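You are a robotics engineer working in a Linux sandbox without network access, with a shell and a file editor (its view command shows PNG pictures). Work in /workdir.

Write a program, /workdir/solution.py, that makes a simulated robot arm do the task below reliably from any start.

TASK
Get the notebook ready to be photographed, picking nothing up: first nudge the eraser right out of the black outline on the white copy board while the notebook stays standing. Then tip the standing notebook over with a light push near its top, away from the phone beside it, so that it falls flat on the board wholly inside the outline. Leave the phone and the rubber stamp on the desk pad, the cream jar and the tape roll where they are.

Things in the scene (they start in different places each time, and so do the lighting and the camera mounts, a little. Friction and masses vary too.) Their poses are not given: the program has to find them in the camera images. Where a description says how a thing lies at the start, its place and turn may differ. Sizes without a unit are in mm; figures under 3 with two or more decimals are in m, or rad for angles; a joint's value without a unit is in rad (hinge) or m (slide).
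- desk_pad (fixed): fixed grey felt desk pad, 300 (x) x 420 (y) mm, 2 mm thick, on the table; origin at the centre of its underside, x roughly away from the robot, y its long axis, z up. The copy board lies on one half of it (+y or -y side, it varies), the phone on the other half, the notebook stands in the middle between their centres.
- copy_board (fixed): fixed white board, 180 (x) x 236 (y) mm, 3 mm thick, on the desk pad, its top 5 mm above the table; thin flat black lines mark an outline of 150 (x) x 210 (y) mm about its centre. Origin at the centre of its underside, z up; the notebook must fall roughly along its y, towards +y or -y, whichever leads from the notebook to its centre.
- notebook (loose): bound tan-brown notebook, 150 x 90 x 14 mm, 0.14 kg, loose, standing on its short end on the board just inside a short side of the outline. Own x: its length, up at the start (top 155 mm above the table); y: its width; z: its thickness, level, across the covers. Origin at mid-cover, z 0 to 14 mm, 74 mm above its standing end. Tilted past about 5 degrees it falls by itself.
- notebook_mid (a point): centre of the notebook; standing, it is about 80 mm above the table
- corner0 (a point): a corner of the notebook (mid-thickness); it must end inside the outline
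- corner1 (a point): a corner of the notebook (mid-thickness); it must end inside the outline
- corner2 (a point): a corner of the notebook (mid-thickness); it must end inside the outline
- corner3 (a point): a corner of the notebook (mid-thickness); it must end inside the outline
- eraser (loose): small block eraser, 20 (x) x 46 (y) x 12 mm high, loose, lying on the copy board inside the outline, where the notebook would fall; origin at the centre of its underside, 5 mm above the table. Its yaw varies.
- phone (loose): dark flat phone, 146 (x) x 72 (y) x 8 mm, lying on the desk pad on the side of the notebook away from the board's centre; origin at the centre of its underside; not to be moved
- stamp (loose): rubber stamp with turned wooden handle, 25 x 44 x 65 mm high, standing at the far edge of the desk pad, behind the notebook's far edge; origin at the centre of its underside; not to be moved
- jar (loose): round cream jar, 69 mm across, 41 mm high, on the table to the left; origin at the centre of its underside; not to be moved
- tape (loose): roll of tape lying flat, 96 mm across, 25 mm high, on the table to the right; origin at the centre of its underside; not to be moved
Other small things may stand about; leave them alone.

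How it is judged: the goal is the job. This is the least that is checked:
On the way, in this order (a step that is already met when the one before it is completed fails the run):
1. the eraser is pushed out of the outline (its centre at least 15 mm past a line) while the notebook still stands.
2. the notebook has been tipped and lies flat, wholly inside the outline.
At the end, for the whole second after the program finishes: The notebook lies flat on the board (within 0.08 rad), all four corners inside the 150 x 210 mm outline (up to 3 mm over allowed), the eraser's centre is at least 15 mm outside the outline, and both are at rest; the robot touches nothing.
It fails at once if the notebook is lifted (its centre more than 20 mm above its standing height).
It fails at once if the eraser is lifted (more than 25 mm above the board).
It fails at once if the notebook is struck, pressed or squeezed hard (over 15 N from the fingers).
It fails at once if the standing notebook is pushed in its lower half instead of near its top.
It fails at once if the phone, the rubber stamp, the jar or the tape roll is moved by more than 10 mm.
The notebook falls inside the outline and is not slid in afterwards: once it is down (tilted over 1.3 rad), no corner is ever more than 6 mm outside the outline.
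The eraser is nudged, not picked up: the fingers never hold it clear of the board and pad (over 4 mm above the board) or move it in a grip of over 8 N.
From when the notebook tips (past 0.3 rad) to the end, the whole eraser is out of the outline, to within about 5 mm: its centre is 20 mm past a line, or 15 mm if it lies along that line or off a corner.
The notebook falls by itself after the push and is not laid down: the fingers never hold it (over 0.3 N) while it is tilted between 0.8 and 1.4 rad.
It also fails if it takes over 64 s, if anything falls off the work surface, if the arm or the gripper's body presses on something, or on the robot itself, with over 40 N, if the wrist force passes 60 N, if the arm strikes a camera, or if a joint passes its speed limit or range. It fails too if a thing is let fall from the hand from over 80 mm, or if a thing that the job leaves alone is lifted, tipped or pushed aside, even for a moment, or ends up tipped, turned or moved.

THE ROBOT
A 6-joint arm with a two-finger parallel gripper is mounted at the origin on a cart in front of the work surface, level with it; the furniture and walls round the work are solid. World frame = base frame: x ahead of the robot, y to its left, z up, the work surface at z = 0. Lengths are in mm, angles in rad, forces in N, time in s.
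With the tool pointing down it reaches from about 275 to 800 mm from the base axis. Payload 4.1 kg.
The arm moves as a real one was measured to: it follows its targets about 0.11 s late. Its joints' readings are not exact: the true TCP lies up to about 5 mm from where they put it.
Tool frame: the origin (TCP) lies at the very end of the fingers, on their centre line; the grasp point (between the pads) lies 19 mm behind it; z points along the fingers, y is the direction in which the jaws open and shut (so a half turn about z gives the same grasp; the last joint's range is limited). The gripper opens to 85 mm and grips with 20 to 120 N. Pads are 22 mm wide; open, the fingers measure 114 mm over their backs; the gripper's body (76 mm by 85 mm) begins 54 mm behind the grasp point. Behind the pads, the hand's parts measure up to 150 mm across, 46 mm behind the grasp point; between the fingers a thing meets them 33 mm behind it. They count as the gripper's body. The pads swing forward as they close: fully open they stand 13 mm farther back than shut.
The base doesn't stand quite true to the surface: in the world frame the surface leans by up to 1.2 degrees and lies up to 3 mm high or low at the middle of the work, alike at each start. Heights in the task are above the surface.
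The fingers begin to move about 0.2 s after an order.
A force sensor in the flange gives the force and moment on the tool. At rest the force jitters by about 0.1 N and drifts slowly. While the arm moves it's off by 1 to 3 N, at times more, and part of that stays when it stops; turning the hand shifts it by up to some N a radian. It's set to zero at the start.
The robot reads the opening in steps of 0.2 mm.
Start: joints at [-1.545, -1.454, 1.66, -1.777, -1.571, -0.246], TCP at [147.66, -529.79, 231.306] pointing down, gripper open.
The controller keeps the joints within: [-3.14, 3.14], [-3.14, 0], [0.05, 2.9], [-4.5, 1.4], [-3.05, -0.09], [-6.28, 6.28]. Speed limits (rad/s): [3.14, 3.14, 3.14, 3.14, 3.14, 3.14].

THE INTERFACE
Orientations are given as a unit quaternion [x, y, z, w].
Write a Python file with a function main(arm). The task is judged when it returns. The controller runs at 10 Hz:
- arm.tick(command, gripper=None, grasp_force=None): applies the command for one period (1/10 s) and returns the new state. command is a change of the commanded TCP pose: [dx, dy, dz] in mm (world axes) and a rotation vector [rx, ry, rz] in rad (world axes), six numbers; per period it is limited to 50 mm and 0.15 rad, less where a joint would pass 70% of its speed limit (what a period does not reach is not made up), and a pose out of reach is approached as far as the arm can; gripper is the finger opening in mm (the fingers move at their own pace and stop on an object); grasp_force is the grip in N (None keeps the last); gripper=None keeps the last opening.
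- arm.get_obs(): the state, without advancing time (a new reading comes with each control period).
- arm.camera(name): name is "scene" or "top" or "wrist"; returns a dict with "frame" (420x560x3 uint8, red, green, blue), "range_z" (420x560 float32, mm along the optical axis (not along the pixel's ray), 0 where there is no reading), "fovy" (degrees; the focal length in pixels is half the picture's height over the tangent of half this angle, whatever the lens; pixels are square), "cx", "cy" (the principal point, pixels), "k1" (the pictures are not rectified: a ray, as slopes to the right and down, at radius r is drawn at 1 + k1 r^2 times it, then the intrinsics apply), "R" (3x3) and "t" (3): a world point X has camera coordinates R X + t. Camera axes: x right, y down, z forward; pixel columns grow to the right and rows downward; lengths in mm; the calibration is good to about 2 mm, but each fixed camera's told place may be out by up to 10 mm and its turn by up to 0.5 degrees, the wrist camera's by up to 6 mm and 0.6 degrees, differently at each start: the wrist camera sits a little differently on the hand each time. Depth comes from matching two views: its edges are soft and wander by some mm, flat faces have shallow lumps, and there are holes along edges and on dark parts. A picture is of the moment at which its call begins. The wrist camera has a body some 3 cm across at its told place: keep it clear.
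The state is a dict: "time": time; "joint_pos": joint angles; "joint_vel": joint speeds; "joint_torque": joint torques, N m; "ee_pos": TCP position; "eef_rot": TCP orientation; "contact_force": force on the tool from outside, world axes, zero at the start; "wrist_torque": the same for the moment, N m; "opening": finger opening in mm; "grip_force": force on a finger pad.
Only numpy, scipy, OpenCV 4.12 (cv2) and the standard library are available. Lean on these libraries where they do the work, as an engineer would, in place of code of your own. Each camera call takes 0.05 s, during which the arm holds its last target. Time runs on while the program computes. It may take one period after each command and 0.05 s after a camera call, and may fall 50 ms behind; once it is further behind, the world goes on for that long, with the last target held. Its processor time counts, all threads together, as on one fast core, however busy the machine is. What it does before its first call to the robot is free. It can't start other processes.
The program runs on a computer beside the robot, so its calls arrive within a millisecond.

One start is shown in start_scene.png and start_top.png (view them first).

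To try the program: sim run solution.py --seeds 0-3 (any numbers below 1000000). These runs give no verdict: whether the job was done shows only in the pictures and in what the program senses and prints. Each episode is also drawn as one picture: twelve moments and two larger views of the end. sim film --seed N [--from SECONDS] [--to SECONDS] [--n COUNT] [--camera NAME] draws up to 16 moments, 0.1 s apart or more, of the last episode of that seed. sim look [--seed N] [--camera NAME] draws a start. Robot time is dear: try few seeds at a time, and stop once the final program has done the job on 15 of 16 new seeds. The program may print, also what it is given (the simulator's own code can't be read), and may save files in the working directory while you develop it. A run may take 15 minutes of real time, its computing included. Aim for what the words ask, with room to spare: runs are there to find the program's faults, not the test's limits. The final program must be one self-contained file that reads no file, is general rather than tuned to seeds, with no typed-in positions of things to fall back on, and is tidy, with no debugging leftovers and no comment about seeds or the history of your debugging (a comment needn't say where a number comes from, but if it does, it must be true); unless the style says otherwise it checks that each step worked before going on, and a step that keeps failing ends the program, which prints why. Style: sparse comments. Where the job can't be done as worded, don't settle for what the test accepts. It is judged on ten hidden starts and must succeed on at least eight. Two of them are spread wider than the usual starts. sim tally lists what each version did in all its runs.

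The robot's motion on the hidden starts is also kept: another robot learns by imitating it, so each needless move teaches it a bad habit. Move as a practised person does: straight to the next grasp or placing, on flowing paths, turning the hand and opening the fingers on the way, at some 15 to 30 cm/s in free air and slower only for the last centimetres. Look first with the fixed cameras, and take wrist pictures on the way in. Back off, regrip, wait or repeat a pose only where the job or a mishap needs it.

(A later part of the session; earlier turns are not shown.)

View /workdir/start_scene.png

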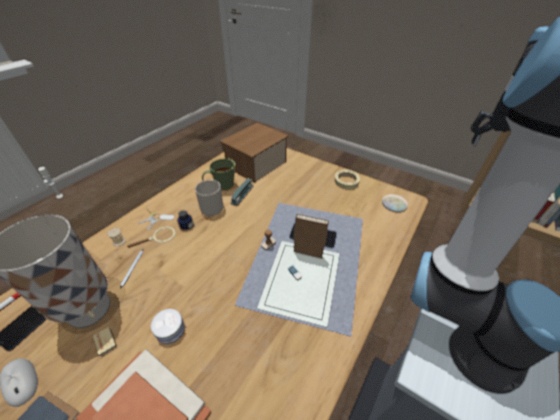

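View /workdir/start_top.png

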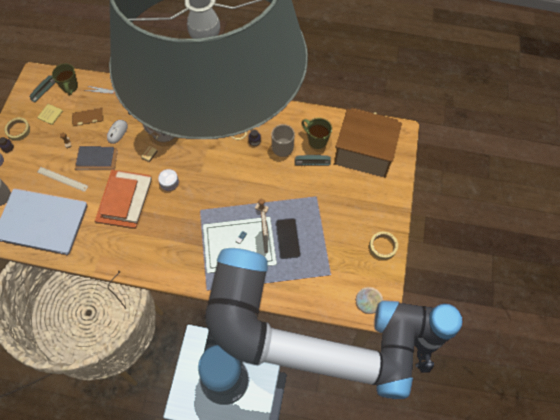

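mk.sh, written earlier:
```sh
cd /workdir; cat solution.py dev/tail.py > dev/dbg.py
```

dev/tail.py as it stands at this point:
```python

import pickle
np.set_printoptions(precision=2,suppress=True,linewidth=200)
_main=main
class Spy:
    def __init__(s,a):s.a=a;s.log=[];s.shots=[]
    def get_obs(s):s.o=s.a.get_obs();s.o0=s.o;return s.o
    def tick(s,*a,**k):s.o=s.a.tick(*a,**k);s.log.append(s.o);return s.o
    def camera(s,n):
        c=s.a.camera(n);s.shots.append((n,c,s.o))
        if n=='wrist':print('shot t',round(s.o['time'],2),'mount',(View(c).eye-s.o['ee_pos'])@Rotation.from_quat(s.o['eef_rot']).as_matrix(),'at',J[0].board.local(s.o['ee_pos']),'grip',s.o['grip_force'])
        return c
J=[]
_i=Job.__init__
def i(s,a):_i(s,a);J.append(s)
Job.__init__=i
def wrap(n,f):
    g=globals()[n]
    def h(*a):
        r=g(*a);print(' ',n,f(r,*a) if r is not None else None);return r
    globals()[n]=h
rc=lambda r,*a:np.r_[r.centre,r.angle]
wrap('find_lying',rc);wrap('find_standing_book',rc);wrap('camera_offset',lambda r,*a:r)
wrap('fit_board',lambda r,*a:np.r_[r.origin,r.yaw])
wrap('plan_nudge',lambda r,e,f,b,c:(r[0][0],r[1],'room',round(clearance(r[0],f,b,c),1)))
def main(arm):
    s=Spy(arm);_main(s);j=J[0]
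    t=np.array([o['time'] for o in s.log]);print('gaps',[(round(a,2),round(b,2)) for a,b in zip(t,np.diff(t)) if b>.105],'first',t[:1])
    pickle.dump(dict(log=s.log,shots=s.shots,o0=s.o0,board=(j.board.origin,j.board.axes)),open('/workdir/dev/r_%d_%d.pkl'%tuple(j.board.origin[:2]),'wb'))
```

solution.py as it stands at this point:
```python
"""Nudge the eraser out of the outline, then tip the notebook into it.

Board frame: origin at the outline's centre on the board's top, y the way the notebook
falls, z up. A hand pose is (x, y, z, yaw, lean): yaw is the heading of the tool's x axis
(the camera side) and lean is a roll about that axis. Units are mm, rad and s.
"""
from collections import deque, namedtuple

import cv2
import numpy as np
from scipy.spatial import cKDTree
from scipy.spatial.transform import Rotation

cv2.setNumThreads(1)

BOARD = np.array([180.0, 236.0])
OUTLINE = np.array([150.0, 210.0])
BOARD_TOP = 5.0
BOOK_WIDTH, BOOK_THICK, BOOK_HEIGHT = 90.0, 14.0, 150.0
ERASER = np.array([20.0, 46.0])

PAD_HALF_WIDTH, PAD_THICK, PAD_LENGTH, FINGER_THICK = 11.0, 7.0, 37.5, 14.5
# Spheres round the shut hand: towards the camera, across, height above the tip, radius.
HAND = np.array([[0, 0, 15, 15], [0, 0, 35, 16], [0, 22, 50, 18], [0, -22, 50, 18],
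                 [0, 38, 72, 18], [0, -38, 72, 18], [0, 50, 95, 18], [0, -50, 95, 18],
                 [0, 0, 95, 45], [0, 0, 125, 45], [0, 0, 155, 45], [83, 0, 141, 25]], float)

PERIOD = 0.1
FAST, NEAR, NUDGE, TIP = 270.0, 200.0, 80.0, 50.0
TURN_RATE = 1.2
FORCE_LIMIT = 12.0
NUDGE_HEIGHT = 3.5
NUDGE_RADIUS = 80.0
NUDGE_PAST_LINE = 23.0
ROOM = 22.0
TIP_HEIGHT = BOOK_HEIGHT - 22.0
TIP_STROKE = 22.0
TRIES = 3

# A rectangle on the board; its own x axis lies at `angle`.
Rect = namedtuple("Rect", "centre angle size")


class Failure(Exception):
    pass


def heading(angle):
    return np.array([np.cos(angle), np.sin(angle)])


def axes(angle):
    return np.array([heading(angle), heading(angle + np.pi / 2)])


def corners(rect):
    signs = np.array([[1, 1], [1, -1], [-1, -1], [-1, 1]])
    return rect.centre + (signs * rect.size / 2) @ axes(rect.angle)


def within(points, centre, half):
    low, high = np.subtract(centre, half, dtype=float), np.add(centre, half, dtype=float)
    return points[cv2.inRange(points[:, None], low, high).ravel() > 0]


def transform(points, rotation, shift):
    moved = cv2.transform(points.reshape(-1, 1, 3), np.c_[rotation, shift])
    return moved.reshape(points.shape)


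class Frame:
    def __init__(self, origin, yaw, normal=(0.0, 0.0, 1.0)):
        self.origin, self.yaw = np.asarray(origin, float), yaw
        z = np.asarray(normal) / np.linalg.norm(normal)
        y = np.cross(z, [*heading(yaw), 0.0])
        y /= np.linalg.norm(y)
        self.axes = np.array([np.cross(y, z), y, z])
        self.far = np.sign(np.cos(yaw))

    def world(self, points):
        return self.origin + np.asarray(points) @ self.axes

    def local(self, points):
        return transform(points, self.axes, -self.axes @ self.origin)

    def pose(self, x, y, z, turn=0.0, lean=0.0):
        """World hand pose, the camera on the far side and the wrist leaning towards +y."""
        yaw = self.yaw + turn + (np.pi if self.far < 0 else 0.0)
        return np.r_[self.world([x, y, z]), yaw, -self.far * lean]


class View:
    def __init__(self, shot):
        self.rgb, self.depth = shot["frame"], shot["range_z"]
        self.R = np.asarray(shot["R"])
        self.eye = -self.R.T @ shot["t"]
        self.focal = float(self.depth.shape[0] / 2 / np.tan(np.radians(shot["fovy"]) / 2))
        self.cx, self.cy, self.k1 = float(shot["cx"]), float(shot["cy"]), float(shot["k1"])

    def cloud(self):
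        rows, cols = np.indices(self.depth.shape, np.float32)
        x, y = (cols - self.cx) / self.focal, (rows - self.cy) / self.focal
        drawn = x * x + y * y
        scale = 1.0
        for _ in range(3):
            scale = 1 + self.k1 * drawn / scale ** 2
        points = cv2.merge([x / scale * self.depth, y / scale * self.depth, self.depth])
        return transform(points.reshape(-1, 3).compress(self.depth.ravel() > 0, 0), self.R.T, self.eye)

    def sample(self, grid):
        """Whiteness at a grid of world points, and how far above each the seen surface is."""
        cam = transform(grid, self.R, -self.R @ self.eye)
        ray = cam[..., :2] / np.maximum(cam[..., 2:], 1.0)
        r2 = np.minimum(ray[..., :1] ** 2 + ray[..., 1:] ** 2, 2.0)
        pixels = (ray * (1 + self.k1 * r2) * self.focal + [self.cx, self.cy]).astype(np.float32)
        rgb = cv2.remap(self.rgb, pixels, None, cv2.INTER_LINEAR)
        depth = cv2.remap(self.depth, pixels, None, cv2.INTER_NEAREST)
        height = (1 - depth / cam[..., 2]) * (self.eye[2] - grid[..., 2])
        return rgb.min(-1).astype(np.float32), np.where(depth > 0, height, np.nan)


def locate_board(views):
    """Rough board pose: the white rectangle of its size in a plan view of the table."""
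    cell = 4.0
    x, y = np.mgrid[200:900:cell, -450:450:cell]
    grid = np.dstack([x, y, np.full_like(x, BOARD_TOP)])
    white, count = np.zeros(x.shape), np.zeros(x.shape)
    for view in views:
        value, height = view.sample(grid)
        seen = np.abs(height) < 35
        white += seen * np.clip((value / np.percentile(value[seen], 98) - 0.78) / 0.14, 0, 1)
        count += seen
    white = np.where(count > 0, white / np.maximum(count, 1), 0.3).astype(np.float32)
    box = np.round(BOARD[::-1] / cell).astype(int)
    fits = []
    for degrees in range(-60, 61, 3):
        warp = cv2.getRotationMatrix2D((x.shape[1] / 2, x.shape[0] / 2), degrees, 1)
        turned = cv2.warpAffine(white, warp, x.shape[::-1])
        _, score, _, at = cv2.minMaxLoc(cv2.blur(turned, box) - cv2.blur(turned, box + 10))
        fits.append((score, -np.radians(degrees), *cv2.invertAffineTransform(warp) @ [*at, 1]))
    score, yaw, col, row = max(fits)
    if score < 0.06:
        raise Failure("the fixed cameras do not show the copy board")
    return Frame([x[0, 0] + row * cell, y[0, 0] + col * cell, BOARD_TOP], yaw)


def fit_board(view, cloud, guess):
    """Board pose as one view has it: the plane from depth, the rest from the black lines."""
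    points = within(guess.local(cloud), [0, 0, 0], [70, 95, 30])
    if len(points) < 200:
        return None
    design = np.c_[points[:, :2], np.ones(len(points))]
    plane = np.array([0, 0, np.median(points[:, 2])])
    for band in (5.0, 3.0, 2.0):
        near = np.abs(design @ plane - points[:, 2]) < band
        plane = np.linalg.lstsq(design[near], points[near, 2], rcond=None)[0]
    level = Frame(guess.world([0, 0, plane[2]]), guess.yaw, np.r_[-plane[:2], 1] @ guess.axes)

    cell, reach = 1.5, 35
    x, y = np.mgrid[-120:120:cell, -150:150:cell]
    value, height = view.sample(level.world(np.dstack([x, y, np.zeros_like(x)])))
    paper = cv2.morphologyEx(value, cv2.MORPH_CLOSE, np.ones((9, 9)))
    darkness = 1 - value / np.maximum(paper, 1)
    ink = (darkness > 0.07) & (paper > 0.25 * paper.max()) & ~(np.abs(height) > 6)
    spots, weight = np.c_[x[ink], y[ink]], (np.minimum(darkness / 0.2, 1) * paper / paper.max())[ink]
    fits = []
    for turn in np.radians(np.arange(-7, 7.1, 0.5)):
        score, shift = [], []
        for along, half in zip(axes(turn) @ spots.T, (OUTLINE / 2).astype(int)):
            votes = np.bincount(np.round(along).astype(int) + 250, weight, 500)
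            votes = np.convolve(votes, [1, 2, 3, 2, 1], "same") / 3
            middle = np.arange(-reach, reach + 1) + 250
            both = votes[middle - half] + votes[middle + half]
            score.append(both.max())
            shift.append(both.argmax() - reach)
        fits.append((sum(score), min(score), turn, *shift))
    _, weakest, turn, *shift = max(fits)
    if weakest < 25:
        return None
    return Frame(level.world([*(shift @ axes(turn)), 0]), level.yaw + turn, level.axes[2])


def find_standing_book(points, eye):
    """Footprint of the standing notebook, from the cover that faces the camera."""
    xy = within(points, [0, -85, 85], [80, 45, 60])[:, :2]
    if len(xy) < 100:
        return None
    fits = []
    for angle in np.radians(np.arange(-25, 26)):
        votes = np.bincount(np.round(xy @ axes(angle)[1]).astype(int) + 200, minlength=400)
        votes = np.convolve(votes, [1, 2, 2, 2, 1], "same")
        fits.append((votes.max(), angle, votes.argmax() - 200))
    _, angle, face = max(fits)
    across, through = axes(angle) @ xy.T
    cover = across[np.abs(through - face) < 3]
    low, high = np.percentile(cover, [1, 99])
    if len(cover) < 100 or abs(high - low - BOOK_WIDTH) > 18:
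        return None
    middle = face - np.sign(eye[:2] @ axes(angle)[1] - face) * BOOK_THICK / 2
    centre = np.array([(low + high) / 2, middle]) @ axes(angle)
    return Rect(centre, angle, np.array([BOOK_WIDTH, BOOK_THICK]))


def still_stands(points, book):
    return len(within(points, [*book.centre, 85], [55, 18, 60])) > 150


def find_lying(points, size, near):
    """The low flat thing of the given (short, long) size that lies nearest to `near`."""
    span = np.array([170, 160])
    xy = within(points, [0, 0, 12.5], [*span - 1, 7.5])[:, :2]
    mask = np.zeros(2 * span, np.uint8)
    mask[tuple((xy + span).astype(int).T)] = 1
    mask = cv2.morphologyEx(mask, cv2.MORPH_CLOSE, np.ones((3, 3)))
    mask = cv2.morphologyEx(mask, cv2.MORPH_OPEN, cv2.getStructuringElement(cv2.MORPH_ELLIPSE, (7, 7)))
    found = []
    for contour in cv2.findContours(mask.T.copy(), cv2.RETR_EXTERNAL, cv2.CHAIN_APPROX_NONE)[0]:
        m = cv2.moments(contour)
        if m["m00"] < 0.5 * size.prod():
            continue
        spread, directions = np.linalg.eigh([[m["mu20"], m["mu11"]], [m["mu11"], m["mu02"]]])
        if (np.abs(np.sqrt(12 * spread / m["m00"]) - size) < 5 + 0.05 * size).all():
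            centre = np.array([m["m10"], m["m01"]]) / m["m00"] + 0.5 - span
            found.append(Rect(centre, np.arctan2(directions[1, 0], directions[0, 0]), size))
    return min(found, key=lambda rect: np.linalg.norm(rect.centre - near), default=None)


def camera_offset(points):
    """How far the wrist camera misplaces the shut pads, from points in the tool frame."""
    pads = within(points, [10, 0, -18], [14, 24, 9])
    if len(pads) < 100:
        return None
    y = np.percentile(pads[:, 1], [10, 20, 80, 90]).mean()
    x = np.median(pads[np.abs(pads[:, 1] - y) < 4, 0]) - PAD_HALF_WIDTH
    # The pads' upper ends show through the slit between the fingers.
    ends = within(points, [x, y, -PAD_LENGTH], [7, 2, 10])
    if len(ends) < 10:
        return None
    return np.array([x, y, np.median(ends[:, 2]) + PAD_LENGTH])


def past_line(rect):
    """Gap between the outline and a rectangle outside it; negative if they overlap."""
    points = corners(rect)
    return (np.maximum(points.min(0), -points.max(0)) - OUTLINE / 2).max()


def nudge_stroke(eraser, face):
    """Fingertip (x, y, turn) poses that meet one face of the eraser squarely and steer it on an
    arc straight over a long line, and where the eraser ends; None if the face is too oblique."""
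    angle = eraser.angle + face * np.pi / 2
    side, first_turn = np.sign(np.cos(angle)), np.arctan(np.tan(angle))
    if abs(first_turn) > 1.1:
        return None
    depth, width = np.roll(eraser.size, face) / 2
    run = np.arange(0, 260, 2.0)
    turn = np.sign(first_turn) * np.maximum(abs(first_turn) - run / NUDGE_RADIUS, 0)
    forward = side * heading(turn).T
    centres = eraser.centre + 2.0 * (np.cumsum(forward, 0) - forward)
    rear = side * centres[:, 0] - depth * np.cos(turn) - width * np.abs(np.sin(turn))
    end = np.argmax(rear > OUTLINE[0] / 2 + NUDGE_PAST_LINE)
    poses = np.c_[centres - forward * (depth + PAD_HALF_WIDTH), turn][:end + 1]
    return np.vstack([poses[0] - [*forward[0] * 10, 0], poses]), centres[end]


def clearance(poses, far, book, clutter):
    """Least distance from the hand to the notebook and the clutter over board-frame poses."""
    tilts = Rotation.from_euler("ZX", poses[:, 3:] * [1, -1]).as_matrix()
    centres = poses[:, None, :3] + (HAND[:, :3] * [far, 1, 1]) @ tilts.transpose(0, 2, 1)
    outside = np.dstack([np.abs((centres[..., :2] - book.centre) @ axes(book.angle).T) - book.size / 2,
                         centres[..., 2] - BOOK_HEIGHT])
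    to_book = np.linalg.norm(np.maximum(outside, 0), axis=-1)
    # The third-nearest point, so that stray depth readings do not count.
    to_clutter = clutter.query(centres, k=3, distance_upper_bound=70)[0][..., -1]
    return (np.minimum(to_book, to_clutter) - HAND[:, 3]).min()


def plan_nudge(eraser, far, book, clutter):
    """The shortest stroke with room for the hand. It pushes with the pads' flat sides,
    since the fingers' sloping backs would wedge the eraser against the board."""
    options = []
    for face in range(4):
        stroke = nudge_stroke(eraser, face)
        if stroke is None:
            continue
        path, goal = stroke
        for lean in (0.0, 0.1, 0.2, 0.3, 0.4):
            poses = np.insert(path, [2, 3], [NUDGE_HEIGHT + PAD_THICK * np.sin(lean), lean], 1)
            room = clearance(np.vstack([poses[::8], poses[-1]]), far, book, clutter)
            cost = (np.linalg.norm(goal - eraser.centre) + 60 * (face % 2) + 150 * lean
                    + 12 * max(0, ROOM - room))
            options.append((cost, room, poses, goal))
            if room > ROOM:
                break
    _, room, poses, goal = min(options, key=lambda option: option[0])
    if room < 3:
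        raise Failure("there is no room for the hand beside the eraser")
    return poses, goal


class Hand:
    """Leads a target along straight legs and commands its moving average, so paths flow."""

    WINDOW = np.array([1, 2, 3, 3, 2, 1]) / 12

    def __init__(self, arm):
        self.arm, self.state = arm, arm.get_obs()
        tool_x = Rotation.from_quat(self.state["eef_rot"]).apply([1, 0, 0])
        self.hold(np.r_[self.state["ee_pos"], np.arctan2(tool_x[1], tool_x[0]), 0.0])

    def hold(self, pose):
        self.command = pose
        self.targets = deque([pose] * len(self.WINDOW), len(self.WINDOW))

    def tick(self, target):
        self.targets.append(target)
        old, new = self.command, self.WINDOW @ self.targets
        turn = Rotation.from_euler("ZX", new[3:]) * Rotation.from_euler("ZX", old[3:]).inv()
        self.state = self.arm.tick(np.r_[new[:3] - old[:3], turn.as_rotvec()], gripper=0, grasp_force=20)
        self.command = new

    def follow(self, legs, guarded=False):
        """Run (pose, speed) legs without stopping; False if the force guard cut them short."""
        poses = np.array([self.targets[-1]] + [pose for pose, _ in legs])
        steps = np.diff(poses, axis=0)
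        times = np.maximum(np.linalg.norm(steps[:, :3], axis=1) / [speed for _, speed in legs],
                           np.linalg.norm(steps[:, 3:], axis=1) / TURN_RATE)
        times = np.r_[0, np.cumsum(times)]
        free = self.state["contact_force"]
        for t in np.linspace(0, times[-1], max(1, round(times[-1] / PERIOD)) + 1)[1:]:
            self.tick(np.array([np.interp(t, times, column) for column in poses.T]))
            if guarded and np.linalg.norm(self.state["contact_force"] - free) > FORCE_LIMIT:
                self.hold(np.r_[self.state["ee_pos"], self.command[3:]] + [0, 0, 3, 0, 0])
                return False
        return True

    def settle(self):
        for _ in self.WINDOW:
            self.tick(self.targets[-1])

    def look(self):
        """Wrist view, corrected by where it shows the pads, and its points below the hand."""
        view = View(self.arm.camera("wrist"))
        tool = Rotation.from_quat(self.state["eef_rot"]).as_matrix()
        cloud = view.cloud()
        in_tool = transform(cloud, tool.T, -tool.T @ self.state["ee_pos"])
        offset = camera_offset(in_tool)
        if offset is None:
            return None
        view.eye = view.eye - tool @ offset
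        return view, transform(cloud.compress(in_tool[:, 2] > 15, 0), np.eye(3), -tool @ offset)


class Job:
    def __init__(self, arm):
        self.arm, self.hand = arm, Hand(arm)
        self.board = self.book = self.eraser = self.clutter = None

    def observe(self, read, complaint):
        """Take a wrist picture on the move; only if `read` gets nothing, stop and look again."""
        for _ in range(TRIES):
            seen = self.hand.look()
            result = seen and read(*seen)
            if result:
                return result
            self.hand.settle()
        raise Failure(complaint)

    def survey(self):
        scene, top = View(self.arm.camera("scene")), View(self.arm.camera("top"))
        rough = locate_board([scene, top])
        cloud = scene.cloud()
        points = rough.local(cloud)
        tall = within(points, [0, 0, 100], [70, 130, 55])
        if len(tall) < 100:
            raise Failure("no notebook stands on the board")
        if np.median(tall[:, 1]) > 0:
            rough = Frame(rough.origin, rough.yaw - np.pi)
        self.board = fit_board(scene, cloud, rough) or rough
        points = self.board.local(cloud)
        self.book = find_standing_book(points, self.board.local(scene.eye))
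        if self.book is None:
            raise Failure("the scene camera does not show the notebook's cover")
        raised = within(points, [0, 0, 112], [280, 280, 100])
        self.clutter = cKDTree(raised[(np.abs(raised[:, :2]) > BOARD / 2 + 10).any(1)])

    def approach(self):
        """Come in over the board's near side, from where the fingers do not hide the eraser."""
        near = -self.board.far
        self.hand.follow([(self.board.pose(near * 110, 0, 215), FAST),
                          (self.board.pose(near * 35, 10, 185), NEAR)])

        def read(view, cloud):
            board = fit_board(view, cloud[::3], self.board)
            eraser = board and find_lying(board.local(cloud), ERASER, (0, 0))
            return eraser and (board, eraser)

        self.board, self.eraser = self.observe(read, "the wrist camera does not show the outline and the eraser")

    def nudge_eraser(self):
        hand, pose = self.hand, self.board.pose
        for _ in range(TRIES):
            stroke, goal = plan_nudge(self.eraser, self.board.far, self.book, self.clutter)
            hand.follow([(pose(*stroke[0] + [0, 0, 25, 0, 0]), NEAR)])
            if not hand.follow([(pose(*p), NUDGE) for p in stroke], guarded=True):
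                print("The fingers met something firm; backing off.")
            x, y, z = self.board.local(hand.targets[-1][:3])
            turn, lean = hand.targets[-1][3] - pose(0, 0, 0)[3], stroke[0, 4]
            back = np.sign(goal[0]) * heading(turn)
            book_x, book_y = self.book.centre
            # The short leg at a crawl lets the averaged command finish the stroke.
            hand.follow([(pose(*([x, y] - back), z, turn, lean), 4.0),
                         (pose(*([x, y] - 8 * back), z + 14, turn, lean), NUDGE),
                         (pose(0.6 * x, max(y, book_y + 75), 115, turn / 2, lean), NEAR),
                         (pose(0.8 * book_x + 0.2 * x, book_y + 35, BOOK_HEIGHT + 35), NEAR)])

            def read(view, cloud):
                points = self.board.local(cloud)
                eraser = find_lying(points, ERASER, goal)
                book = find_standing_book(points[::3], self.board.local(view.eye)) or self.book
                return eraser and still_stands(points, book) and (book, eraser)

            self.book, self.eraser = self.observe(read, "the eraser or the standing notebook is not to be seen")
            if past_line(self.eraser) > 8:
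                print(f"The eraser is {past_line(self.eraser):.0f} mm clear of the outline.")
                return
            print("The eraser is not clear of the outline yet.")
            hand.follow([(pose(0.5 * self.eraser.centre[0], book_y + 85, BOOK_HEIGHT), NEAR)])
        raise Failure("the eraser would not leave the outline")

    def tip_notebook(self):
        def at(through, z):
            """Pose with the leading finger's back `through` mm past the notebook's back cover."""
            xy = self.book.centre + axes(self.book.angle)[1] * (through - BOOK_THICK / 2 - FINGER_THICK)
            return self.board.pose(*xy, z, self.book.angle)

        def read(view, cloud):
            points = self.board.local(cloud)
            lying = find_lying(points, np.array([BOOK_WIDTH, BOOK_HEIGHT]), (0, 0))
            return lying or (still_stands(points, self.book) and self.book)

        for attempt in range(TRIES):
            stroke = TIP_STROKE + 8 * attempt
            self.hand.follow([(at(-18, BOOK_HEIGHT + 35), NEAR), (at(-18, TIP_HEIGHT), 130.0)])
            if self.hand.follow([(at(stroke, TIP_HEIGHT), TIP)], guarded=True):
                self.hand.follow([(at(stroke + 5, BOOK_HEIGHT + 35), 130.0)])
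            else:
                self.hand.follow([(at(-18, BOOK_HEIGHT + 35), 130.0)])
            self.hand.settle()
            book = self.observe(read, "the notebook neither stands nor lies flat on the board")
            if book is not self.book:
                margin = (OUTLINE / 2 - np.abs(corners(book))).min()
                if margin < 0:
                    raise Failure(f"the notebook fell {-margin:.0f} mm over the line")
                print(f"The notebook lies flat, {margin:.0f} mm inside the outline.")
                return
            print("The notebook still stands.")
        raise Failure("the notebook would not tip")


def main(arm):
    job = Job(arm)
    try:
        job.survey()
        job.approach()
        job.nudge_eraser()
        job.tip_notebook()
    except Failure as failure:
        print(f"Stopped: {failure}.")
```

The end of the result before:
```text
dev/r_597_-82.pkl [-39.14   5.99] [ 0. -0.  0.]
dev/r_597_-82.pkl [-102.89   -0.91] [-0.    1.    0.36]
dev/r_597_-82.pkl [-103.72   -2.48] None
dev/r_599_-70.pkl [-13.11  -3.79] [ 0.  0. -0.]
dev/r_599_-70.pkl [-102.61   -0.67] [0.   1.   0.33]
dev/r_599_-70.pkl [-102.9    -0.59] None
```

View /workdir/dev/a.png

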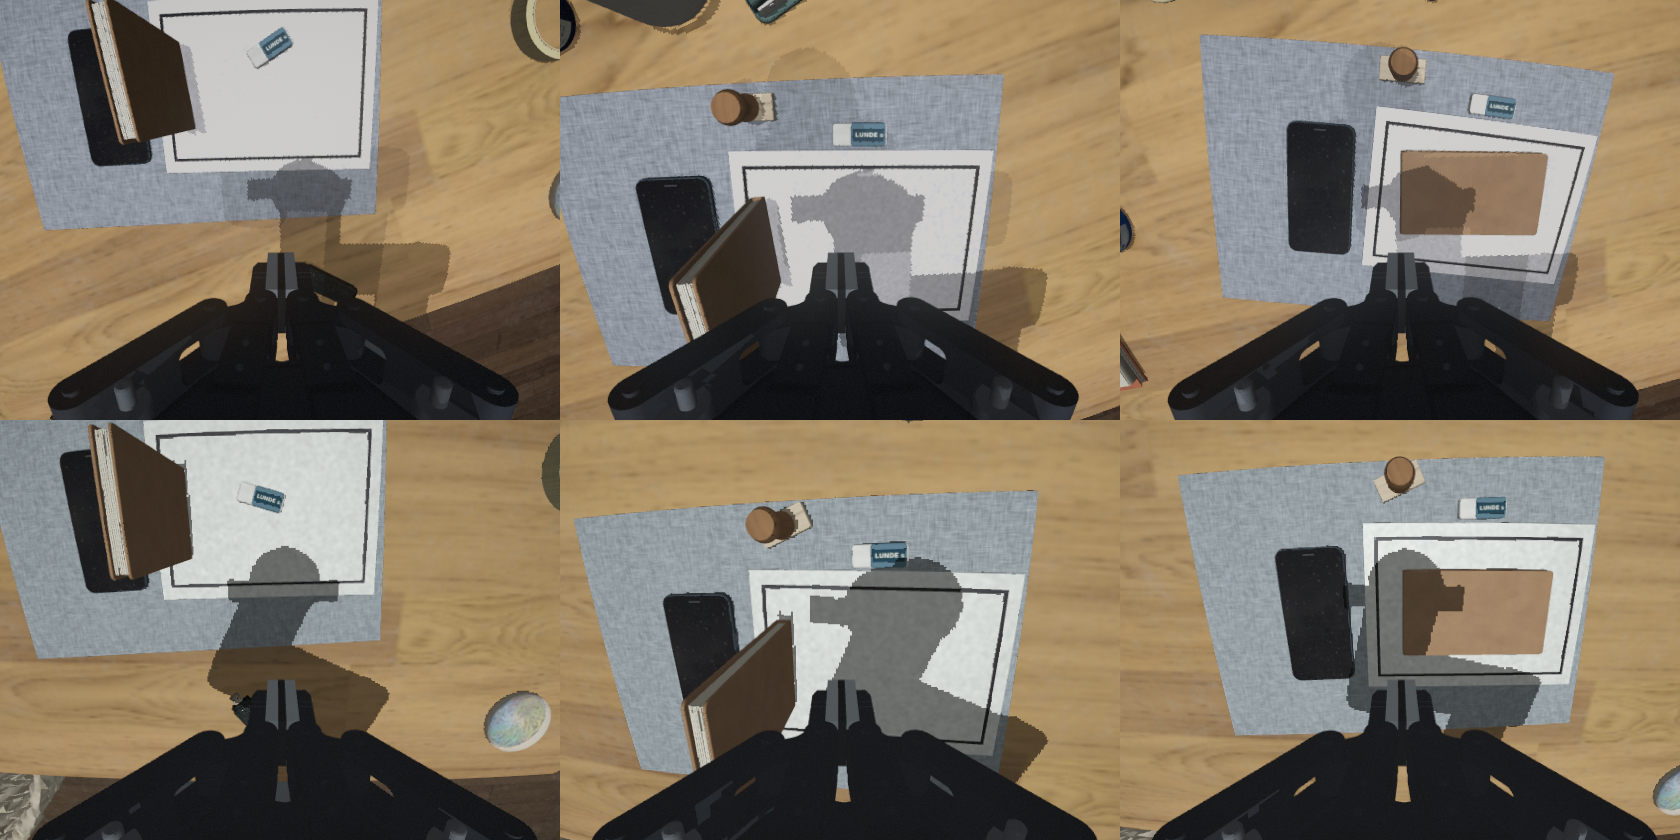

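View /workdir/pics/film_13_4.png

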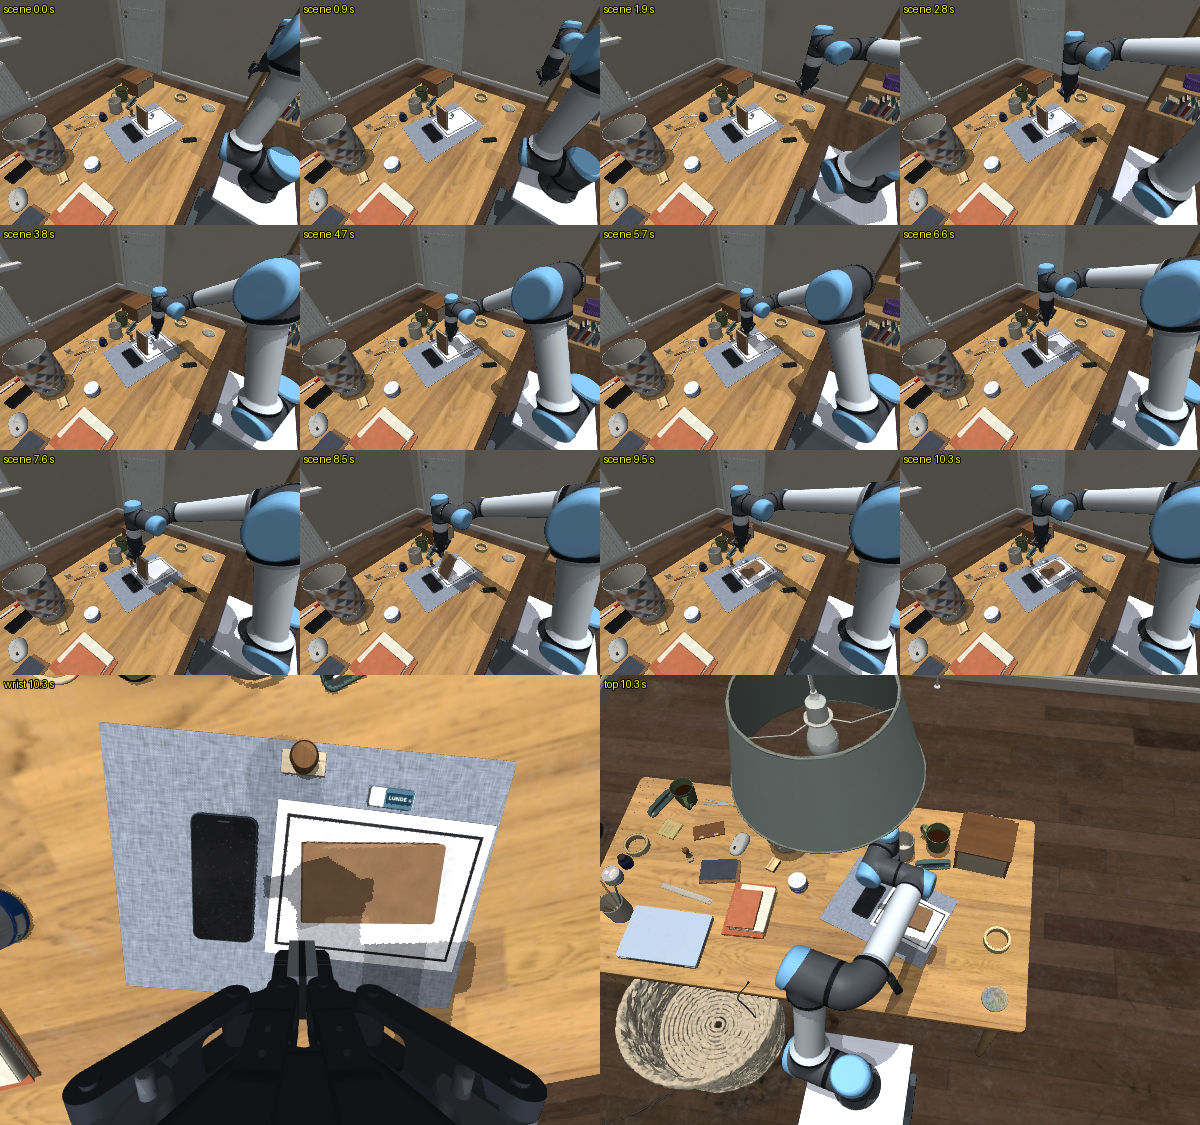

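```bash
cd /workdir; sed -i 's/pose(near \* 110, 0, 215)/pose(near * 85, 0, 220)/; s/pose(near \* 35, 10, 185)/pose(near * 30, 10, 170)/' solution.py
cat solution.py > dev/touch.py; cat >> dev/touch.py <<'E'
np.set_printoptions(precision=2,suppress=True,linewidth=200)
def main(arm):
    j=Job(arm);j.survey();j.approach();h=j.hand;B=j.board
    h.follow([(B.pose(-50*B.far,70,30),200),(B.pose(-50*B.far,70,5),50)]);h.settle();h.settle()
    f0=h.state['contact_force'];z=5
    while z>-5:
        z-=.3;h.hold(h.command);h.targets.extend([B.pose(-50*B.far,70,z)]*6);h.tick(h.targets[-1])
        if (h.state['contact_force']-f0)[2]>3:break
    print('touch',B.local(h.state['ee_pos']),h.state['contact_force']-f0)
    h.follow([(B.pose(-50*B.far,70,40),100)])
    st,goal=plan_nudge(j.eraser,B.far,j.book,j.clutter);print(j.eraser,st[0],goal)
    h.follow([(B.pose(*st[0]+[0,0,30,0,0]),200)]);ims=[]
    n=len(st)
    for part in (st[:1],st[1:n//2],st[n//2:n-8],st[n-8:]):
        h.follow([(B.pose(*p),NUDGE) for p in part]);h.settle();h.settle()
        c=arm.camera('wrist');ims.append(cv2.resize(c['frame'][170:310,210:350,::-1],None,fx=3,fy=3));print(B.local(h.state['ee_pos']))
    h.follow([(B.pose(*st[-1]+[0,0,100,0,0]),200)]);h.settle()
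    print(find_lying(B.local(h.look()[1]),ERASER,goal))
    cv2.imwrite('/workdir/dev/a.png',np.hstack(ims))
E
sim run dev/touch.py --seeds 0
```

View /workdir/dev/a.png

```text
seed 0: ran (17.5 s)
  peaks (forces smoothed over 0.04 s; joint_speed as a share of its limit): {'wrist_N': 7.24, 'joint_speed': 0.2}
  printed:
    touch [49.97 70.   -0.27] [-2.06  1.22  5.79]
    Rect(centre=array([-4.87,  3.51]), angle=np.float64(2.8833775048199017), size=array([20., 46.])) [25.11 -4.41  4.89 -0.26  0.2 ] [-108.6     6.42]
    [25.1  -4.41  4.9 ]
    [-33.6    6.42   4.9 ]
    [-71.6    6.4    4.91]
    [-87.59   6.42   4.88]
    Rect(centre=array([-105.76,    7.22]), angle=np.float64(-3.054814519277624), size=array([20., 46.]))
seed 0 drawn, picture: /workdir/pics/film_14_0.png
1 run
```

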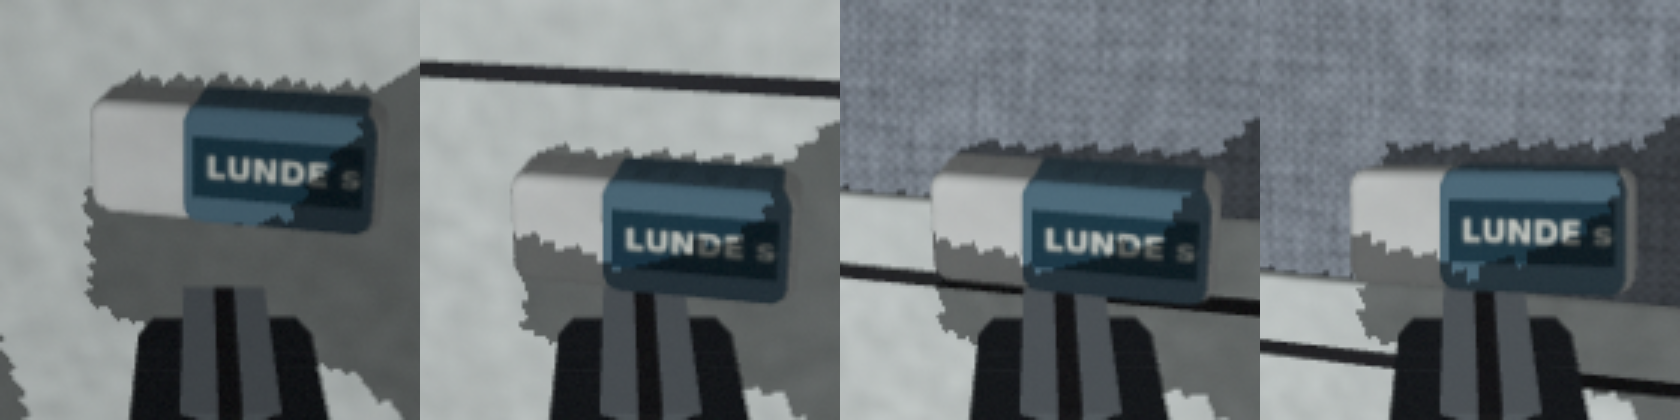

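```bash
cd /workdir; python3 - <<'E'
s=open('solution.py').read()
def R(a,b,n=1):
    global s
    assert s.count(a)==n,(a,s.count(a)); s=s.replace(a,b)
R('''        self.hold(np.r_[self.state["ee_pos"], np.arctan2(tool_x[1], tool_x[0]), 0.0])

    def hold(self, pose):
        self.command = pose
''','''        self.command = np.r_[self.state["ee_pos"], np.arctan2(tool_x[1], tool_x[0]), 0.0]
        self.hold(self.command)

    def hold(self, pose):
''')
R("def find_lying(points, size, near):","def find_lying(points, size):")
R("that lies nearest to `near`.","nearest the board's centre.")
R("rect.centre - near)","rect.centre)")
R("ERASER, (0, 0))","ERASER)");R("ERASER, goal)","ERASER)");R("BOOK_HEIGHT]), (0, 0))","BOOK_HEIGHT]))")
R('< 0.5 * size.prod()','< 0.4 * size.prod()')
R("< 5 + 0.05 * size","< 10")
R("NUDGE_HEIGHT = 3.5","NUDGE_HEIGHT = 3.0")
R("NUDGE_PAST_LINE = 23.0","NUDGE_PAST_LINE = 24.0")
R("TURN_RATE = 1.2\n","TURN_RATE = 1.2\nREACH = 775.0\n")
R("]), centres[end]","]), Rect(centres[end], turn[end], 2 * np.array([depth, width]))")
a=s.index("    options = []");b=s.index("class Hand")
s=s[:a]+'''    options = []
    for face in range(4):
        stroke = nudge_stroke(eraser, face)
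        if stroke is None:
            continue
        path, goal = stroke
        if np.linalg.norm(board.world(np.c_[path[:, :2], np.zeros(len(path))]), axis=1).max() > REACH:
            continue
        eraser_room = clutter.query(np.c_[corners(goal), np.full(4, 15.0)], k=3)[0][:, -1].min() - 10
        effort = np.linalg.norm(goal.centre - eraser.centre) + 60 * (face % 2)
        for lean in (0.0, 0.1, 0.2, 0.3, 0.4):
            poses = np.insert(path, [2, 3], [NUDGE_HEIGHT + PAD_THICK * np.sin(lean), lean], 1)
            room = min(eraser_room, clearance(np.vstack([poses[::8], poses[-1]]), board.far, book, clutter))
            if room > 3:
                options.append((effort + 150 * lean + 12 * max(0, ROOM - room), poses))
            if room >= min(ROOM, eraser_room):
                break
    if not options:
        raise Failure("there is no room to push the eraser out")
    return min(options, key=lambda option: option[0])[1]


'''+s[b:]
R("def plan_nudge(eraser, far,","def plan_nudge(eraser, board,")
R("stroke, goal = plan_nudge(self.eraser, self.board.far,","stroke = plan_nudge(self.eraser, self.board,")
R("back = np.sign(goal[0]) * heading(turn)","forward = np.sign(stroke[-1, 0] - stroke[0, 0]) * heading(turn)")
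R('''            hand.follow([(pose(*([x, y] - back), z, turn, lean), 4.0),
                         (pose(*([x, y] - 8 * back), z + 14, turn, lean), NUDGE),
''','''            hand.follow([(pose(*([x, y] - forward), z, turn, lean), 5.0),
                         (pose(*([x, y] - 12 * forward), z + 3, turn, lean), NUDGE),
                         (pose(*([x, y] - 20 * forward), z + 30, turn, lean), RISE),
''')
R("FAST, NEAR, NUDGE, TIP = 270.0, 200.0, 80.0, 50.0","FAST, NEAR, RISE, NUDGE, TIP = 270.0, 200.0, 140.0, 80.0, 50.0")
R("130.0)","RISE)",3)
s=s.replace("RISE","CLOSE")
open('solution.py','w').write(s)
t=open('dev/tail.py').read()
t=t.replace("(r[0][0],r[1],'room',round(clearance(r[0],f,b,c),1))","(r[0],r[-1][:2],'room',float(round(clearance(r,f.far,b,c),1)))").replace("(round(a,2),round(b,2))","(float(round(a,2)),float(round(b,2)))")
open('dev/tail.py','w').write(t)
E
rm dev/r_*; sh dev/mk.sh; sim run dev/dbg.py --seeds 10-15
```

```text
seed 10: ran (10.55 s)
  peaks (forces smoothed over 0.04 s; joint_speed as a share of its limit): {'wrist_N': 1.62, 'joint_speed': 0.2}
  printed:
      fit_board [595.1  -44.18   4.74  -3.4 ]
      find_standing_book [ -7.28 -90.74  -0.1 ]
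    shot t 2.8 mount [  83.04   -0.03 -141.42] at [ 78.98  15.61 210.74] grip 0.0
      camera_offset [-3.53 -3.48  3.18]
      fit_board [596.76 -45.68   9.05  -3.39]
      find_lying [-22.15   8.04   3.05]
      plan_nudge (array([ 8.71,  5.09,  3.7 , -0.1 ,  0.1 ]), array([-89.14,   8.51]), 'room', 29.3)
    shot t 6.55 mount [  83.04   -0.03 -141.42] at [-44.32 -12.61 135.69] grip 0.0
      camera_offset [-3.47 -2.31  2.48]
      find_lying [-105.      7.98   -3.12]
      find_standing_book [-11.33 -88.35  -0.09]
    The eraser is 20 mm clear of the outline.
    shot t 9.2 mount [  83.05   -0.03 -141.42] at [-10.9  -82.91 184.66] grip 0.0
      camera_offset [-3.61 -3.24  2.86]
      find_lying [-0.41 -0.93  3.05]
    The notebook lies flat, 23 mm inside the outline.
    gaps [(2.8, 0.15), (6.55, 0.15)] first [0.2]
seed 11: ran (11.65 s)
  peaks (forces smoothed over 0.04 s; joint_speed as a share of its limit): {'wrist_N': 1.83, 'joint_speed': 0.35}
  printed:
      fit_board [557.12 170.88   2.09  -0.42]
      find_standing_book [ -3.14 -87.61   0.09]
    shot t 3.5 mount [  83.05   -0.05 -141.42] at [-74.   -12.31 210.38] grip 0.0
      camera_offset [-4.82  2.31  1.73]
      fit_board [561.   176.85   9.56  -0.42]
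      find_lying [ 1.02  5.7  -2.3 ]
      plan_nudge (array([-19.74, -17.33,   4.39,   0.84,   0.2 ]), array([88.14, 32.87]), 'room', 24.4)
    shot t 7.65 mount [  83.05   -0.05 -141.41] at [ 38.77  -0.04 140.87] grip 0.0
      camera_offset [-4.83  2.9   1.88]
      find_lying [103.59  30.89   3.13]
      find_standing_book [  0.81 -89.08   0.05]
    The eraser is 18 mm clear of the outline.
    shot t 10.3 mount [  83.05   -0.04 -141.4 ] at [  0.57 -83.6  184.64] grip 0.0
      camera_offset [-4.62  2.38  2.09]
      find_lying [-8.65 -3.23 -3.08]
    The notebook lies flat, 17 mm inside the outline.
    gaps [(3.5, 0.15), (7.65, 0.15)] first [0.2]
seed 12: ran (11.15 s)
  peaks (forces smoothed over 0.04 s; joint_speed as a share of its limit): {'wrist_N': 1.79, 'joint_speed': 0.24}
  printed:
      fit_board [503.62 -55.38   5.71  -3.46]
      find_standing_book [ 14.94 -83.75   0.02]
    shot t 2.6 mount [  83.05   -0.03 -141.43] at [ 76.9   16.74 210.37] grip 0.0
      camera_offset [ 1.82  0.39 -2.61]
      fit_board [505.27 -50.64   9.26  -3.46]
      find_lying [-38.47   4.84  -2.65]
      plan_nudge (array([-65.74,  -9.91,   4.39,   0.5 ,   0.2 ]), array([88.8 , 14.96]), 'room', 28.3)
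    shot t 7.15 mount [  83.05   -0.03 -141.42] at [ 46.93  -3.4  130.96] grip 0.0
      camera_offset [ 1.78  0.1  -2.58]
      find_lying [102.49  17.79   3.  ]
      find_standing_book [ 10.17 -82.58   0.05]
    The eraser is 14 mm clear of the outline.
    shot t 9.8 mount [  83.05   -0.03 -141.42] at [  9.83 -77.14 184.63] grip 0.0
      camera_offset [ 1.82  0.81 -2.98]
      find_lying [ 8.    2.67 -3.09]
    The notebook lies flat, 18 mm inside the outline.
    gaps [(2.6, 0.15), (7.15, 0.15)] first [0.2]
seed 13: ran (10.5 s)
  peaks (forces smoothed over 0.04 s; joint_speed as a share of its limit): {'wrist_N': 1.75, 'joint_speed': 0.21}
  printed:
      fit_board [ 514.31 -129.41    6.95   -3.35]
      find_standing_book [  6.56 -89.9    0.02]
    shot t 2.3 mount [  83.04   -0.04 -141.42] at [ 80.36  17.07 210.98] grip 0.0
      camera_offset [ 0.15  4.21 -2.78]
      fit_board [ 520.38 -129.92    9.52   -3.39]
      find_lying [34.65 -6.53 -3.13]
      plan_nudge (array([ 3.65, -6.81,  4.39,  0.01,  0.2 ]), array([89.65, -6.51]), 'room', 27.5)
    shot t 5.85 mount [  83.04   -0.04 -141.41] at [ 46.36 -19.29 128.21] grip 0.0
      camera_offset [ 0.21  3.91 -2.35]
      find_lying None
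      find_standing_book [  5.87 -88.81   0.05]
    shot t 6.5 mount [  83.04   -0.04 -141.42] at [ 23.34 -54.65 184.57] grip 0.0
      camera_offset [ 0.13  4.25 -2.18]
      find_lying [105.51  -7.78  -3.11]
      find_standing_book [  6.66 -88.77   0.05]
    The eraser is 20 mm clear of the outline.
    shot t 9.15 mount [  83.04   -0.05 -141.42] at [  6.32 -83.3  184.64] grip 0.0
      camera_offset [ 0.2   3.96 -2.27]
      find_lying [ 2.74 -2.06 -3.09]
    The notebook lies flat, 23 mm inside the outline.
    gaps [(2.3, 0.15), (5.85, 0.15), (6.5, 0.15)] first [0.2]
seed 14: ran (10.85 s)
  peaks (forces smoothed over 0.04 s; joint_speed as a share of its limit): {'wrist_N': 1.68, 'joint_speed': 0.28}
  printed:
      fit_board [469.53 147.34  11.2    0.31]
      find_standing_book [  3.37 -88.3   -0.05]
    shot t 3.0 mount [  83.05   -0.03 -141.42] at [-84.22 -11.06 210.68] grip 0.0
      camera_offset [-2.63  2.31 -0.42]
      fit_board [472.3  138.79  10.08   0.31]
      find_lying [14.43  9.75 -2.89]
      plan_nudge (array([-15.59,   2.02,   3.7 ,   0.25,   0.1 ]), array([89.18, 12.53]), 'room', 25.8)
    shot t 6.85 mount [  83.05   -0.03 -141.43] at [ 43.05  -9.72 136.35] grip 0.0
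      camera_offset [-2.64  2.77 -0.57]
      find_lying [104.26  12.06   3.1 ]
      find_standing_book [  6.65 -86.67  -0.07]
    The eraser is 18 mm clear of the outline.
    shot t 9.5 mount [  83.05   -0.03 -141.42] at [  7.08 -81.24 184.63] grip 0.0
      camera_offset [-2.56  2.62 -0.54]
      find_lying [9.25 1.36 3.06]
    The notebook lies flat, 15 mm inside the outline.
    gaps [(3.0, 0.15), (6.85, 0.15)] first [0.2]
seed 15: ran (11.3 s)
  peaks (forces smoothed over 0.04 s; joint_speed as a share of its limit): {'wrist_N': 1.58, 'joint_speed': 0.23}
  printed:
      fit_board [521.7   18.36  -0.36  -0.37]
      find_standing_book [  8.   -91.15  -0.02]
    shot t 2.9 mount [  83.05   -0.04 -141.42] at [-75.39 -12.38 210.66] grip 0.0
      camera_offset [ 0.86 -4.89 -3.11]
      fit_board [528.67  22.02   8.32  -0.37]
      find_lying [-26.39   0.62  -3.05]
      plan_nudge (array([4.49, 3.37, 3.7 , 0.09, 0.1 ]), array([-89.38,   0.2 ]), 'room', 25.3)
    shot t 6.65 mount [  83.06   -0.03 -141.42] at [-40.03 -18.15 135.52] grip 0.0
      camera_offset [ 0.9  -4.48 -2.9 ]
      find_lying None
      find_standing_book [ 10.36 -91.19  -0.02]
    shot t 7.3 mount [  83.06   -0.03 -141.42] at [-11.65 -55.87 184.62] grip 0.0
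      camera_offset [ 0.9  -4.49 -3.06]
      find_lying [-107.44    3.88   -3.09]
      find_standing_book [  6.8  -91.13  -0.02]
    The eraser is 21 mm clear of the outline.
    shot t 9.95 mount [  83.06   -0.03 -141.42] at [  6.95 -85.67 184.63] grip 0.0
      camera_offset [ 0.88 -4.19 -2.9 ]
      find_lying [ 9.88 -2.69  3.13]
    The notebook lies flat, 19 mm inside the outline.
    gaps [(2.9, 0.15), (6.65, 0.15), (7.3, 0.15)] first [0.2]
seed 10 drawn, picture: /workdir/pics/film_20_10.png
seed 11 drawn, picture: /workdir/pics/film_20_11.png
seed 12 drawn, picture: /workdir/pics/film_20_12.png
seed 13 drawn, picture: /workdir/pics/film_20_13.png
seed 14 drawn, picture: /workdir/pics/film_20_14.png
seed 15 drawn, picture: /workdir/pics/film_20_15.png
6 run
```

```bash
cd /workdir; python3 - <<'E'
s=open('solution.py').read()
a=s.index("    def approach(self)");b=s.index("def main(")
s=s[:a]+'''    def approach(self):
        """Come in over the board's near side, where the wrist camera takes in the whole board."""
        near = -self.board.far
        self.hand.follow([(self.board.pose(near * 85, 0, 220), FAST),
                          (self.board.pose(near * 30, 10, 170), NEAR)])

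        def read(view, cloud):
            board = fit_board(view, cloud[::3], self.board)
            if board is None:
                return None
            points = board.local(cloud)
            eraser = find_lying(points, ERASER)
            book = find_standing_book(points[::3], board.local(view.eye)) or self.book
            return eraser and (board, eraser, book)

        self.board, self.eraser, self.book = self.observe(
            read, "the wrist camera does not show the outline and the eraser")

    def at_book(self, through, z):
        """Pose with the leading finger's back `through` mm past the notebook's rear cover."""
        xy = self.book.centre + axes(self.book.angle)[1] * (through - BOOK_THICK / 2 - FINGER_THICK)
        return self.board.pose(*xy, z, self.book.angle)

    def nudge_eraser(self):
        """Push the eraser out and check it while passing over to the notebook's rear."""
        hand, pose = self.hand, self.board.pose
        book_x, book_y = self.book.centre

        def read(_, cloud):
            points = self.board.local(cloud)
            if not still_stands(points, self.book):
                raise Failure("the notebook fell before the eraser was out")
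            return find_lying(points, ERASER)

        for attempt in range(TRIES):
            stroke = plan_nudge(self.eraser, self.board, self.book, self.clutter)
            if attempt:
                hand.follow([(self.at_book(-TIP_GAP, OVER_BOOK + 10), CLOSE),
                             (pose(stroke[0, 0], book_y + 90, OVER_BOOK), NEAR)])
            hand.follow([(pose(*stroke[0] + [0, 0, 25, 0, 0]), NEAR)])
            if not hand.follow([(pose(*p), NUDGE) for p in stroke], guarded=True):
                print("The fingers met something firm; backing off.")
            x, y, z = self.board.local(hand.targets[-1][:3])
            turn, lean = hand.targets[-1][3] - pose(0, 0, 0)[3], stroke[0, 4]
            forward = np.sign(stroke[-1, 0] - stroke[0, 0]) * heading(turn)
            # The first leg, at a crawl, lets the averaged command finish the stroke.
            hand.follow([(pose(*([x, y] - forward), z, turn, lean), 5.0),
                         (pose(*([x, y] - 12 * forward), z + 3, turn, lean), NUDGE),
                         (pose(*([x, y] - 20 * forward), z + 30, turn, lean), CLOSE),
                         (pose(0.6 * x, max(y, book_y + 75), 115, turn / 2, lean), NEAR),
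                         (pose(0.8 * book_x + 0.2 * x, book_y + 35, OVER_BOOK), NEAR),
                         (self.at_book(-TIP_GAP, OVER_BOOK), NEAR),
                         (self.at_book(-TIP_GAP, BOOK_HEIGHT), CLOSE)])
            self.eraser = self.observe(read, "the wrist camera does not show the eraser")
            gap = past_line(self.eraser)
            if gap > 8:
                print(f"The eraser is {gap:.0f} mm clear of the outline.")
                return
            print("The eraser is not clear of the outline yet.")
        raise Failure("the eraser would not leave the outline")

    def tip_notebook(self):
        def read(_, cloud):
            points = self.board.local(cloud)
            if still_stands(points, self.book):
                return self.book
            return find_lying(points, np.array([BOOK_WIDTH, BOOK_HEIGHT]))

        for attempt in range(TRIES):
            stroke = TIP_STROKE + 8 * attempt
            if attempt:
                self.hand.follow([(self.at_book(-TIP_GAP, OVER_BOOK), CLOSE)])
            self.hand.follow([(self.at_book(-TIP_GAP, TIP_HEIGHT), CLOSE)])
            pushed = self.hand.follow([(self.at_book(stroke, TIP_HEIGHT), TIP)], guarded=True)
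            self.hand.follow([(self.at_book(stroke + 5 if pushed else -TIP_GAP, OVER_BOOK), CLOSE)])
            self.hand.settle()
            book = self.observe(read, "the notebook neither stands nor lies flat on the board")
            if book is not self.book:
                margin = (OUTLINE / 2 - np.abs(corners(book))).min()
                if margin < 0:
                    raise Failure(f"the notebook fell {-margin:.0f} mm over the line")
                print(f"The notebook lies flat, {margin:.0f} mm inside the outline.")
                return
            print("The notebook still stands.")
        raise Failure("the notebook would not tip")


'''+s[b:]
s=s.replace("TIP_STROKE = 22.0\n","TIP_GAP = 18.0\nTIP_STROKE = 22.0\nOVER_BOOK = BOOK_HEIGHT + 35.0\n")
open('solution.py','w').write(s)
E
cat > dev/vis.py <<'E'
import sys;sys.path.insert(0,'.')
from solution import *
import pickle,glob,time
np.set_printoptions(precision=2,suppress=True,linewidth=200)
for f in sorted(glob.glob('dev/r_*')):
    d=pickle.load(open(f,'rb'));o,A=d['board'];B=Frame(o,np.arctan2(A[0,1],A[0,0]),A[2])
    n,c,s=d['shots'][2]
    h=Hand.__new__(Hand);h.state=s;h.arm=type('A',(),{'camera':lambda s,n:c})()
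    v,cl=h.look();k=find_standing_book(B.local(cl)[::3],B.local(v.eye));print(f,k and k[:2])
T=Rotation.from_quat(s['eef_rot']).as_matrix();V=View(c)
mask=cv2.morphologyEx(((V.depth<190)).astype('u1'),cv2.MORPH_OPEN,np.ones((3,3)));mask[:240]=0;dist=cv2.distanceTransform(1-mask,2,3)
for tcp in [(15,-108,182),(15,-128,150),(25,-108,182),(25,-128,150)]:
  r=[]
  for ye in (-40,-20,0,20,45):
    P=np.c_[corners(Rect(np.array([-106,ye]),0,ERASER)),[5]*4]-tcp
    W=s['ee_pos']+(P*[1,-1,-1])@T.T;C=(W-V.eye)@V.R.T;p=C[:,:2]/C[:,2:];uv=(p*(1+V.k1*(p**2).sum(1,keepdims=True))*V.focal+[V.cx,V.cy]).astype(int)
    r.append(round(float(dist[uv[:,1],uv[:,0]].min())))
  print(tcp,r)
# planner coverage
j=Job(type('A',(),{'get_obs':lambda s:d['o0'],'camera':lambda s,n:[c for m,c,_ in d['shots'] if m==n][0]})());j.survey()
for ye in(-30,-15,0,15):
  for xe in(-40,0,40):
    r=[]
    for a in np.radians(range(-90,90,20)):
        try:p=plan_nudge(Rect(np.array([xe,ye]),a,ERASER),j.board,j.book,j.clutter);r.append('%+d/%.1f/%2d'%(np.sign(p[-1,0]),p[0,4],clearance(p,j.board.far,j.book,j.clutter)))
        except Failure:r.append('FAIL')
    print(ye,xe,*r)
E
python3 dev/vis.py
```

```text
dev/r_472_138.pkl (array([  3.79, -86.48]), np.float64(-0.06981317007977318))
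dev/r_505_-50.pkl (array([ 10.27, -83.58]), np.float64(0.05235987755982989))
dev/r_520_-129.pkl (array([  5.66, -88.83]), np.float64(0.05235987755982989))
dev/r_528_22.pkl (array([ 10.28, -91.41]), np.float64(-0.03490658503988659))
dev/r_561_176.pkl (array([ -1.61, -90.33]), np.float64(0.06981317007977318))
dev/r_596_-45.pkl (array([ -9.14, -87.54]), np.float64(-0.08726646259971647))
(15, -108, 182) [2, 17, 15, 17, 27]
(15, -128, 150) [3, 1, 6, 15, 26]
(25, -108, 182) [0, 12, 9, 10, 20]
(25, -128, 150) [0, 0, 0, 8, 20]
-30 -40 +1/0.4/22 +1/0.4/15 -1/0.4/ 3 -1/0.4/11 +1/0.4/20 +1/0.4/19 +1/0.4/ 9 +1/0.4/ 5 +1/0.4/17
-30 0 +1/0.4/22 +1/0.4/ 8 -1/0.4/ 8 +1/0.4/17 +1/0.4/25 +1/0.4/18 +1/0.4/10 +1/0.4/ 9 +1/0.4/21
-30 40 +1/0.4/26 +1/0.4/12 +1/0.4/16 +1/0.4/24 +1/0.4/29 +1/0.4/23 +1/0.4/14 +1/0.4/17 +1/0.4/25
-15 -40 -1/0.3/26 +1/0.4/29 -1/0.4/18 -1/0.4/26 -1/0.3/25 -1/0.3/24 +1/0.4/24 +1/0.4/16 -1/0.4/27
-15 0 +1/0.3/26 +1/0.4/23 -1/0.4/23 +1/0.3/22 +1/0.3/29 +1/0.3/23 +1/0.4/25 +1/0.4/19 +1/0.3/25
-15 40 +1/0.3/31 +1/0.4/27 +1/0.4/29 +1/0.3/28 +1/0.2/23 +1/0.3/27 +1/0.3/21 +1/0.3/20 +1/0.3/29
0 -40 -1/0.1/20 -1/0.2/25 -1/0.3/26 -1/0.2/21 -1/0.2/29 -1/0.2/29 -1/0.2/20 +1/0.3/25 -1/0.2/21
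0 0 +1/0.1/21 -1/0.2/25 -1/0.2/22 +1/0.2/26 +1/0.1/23 +1/0.2/28 +1/0.2/23 +1/0.3/28 -1/0.2/26
0 40 +1/0.1/25 +1/0.2/23 +1/0.2/22 +1/0.1/22 +1/0.1/28 +1/0.1/22 +1/0.2/26 +1/0.2/25 +1/0.1/24
15 -40 -1/0.0/26 -1/0.0/20 -1/0.0/20 -1/0.1/27 -1/0.0/24 -1/0.0/24 -1/0.1/25 -1/0.2/23 -1/0.1/27
15 0 +1/0.0/26 -1/0.0/20 -1/0.0/23 +1/0.0/22 +1/0.0/29 +1/0.0/24 +1/0.0/22 +1/0.2/24 +1/0.0/25
15 40 +1/0.0/30 +1/0.0/20 +1/0.1/26 +1/0.0/27 +1/0.0/33 +1/0.0/28 +1/0.1/26 +1/0.4/23 +1/0.0/29
```

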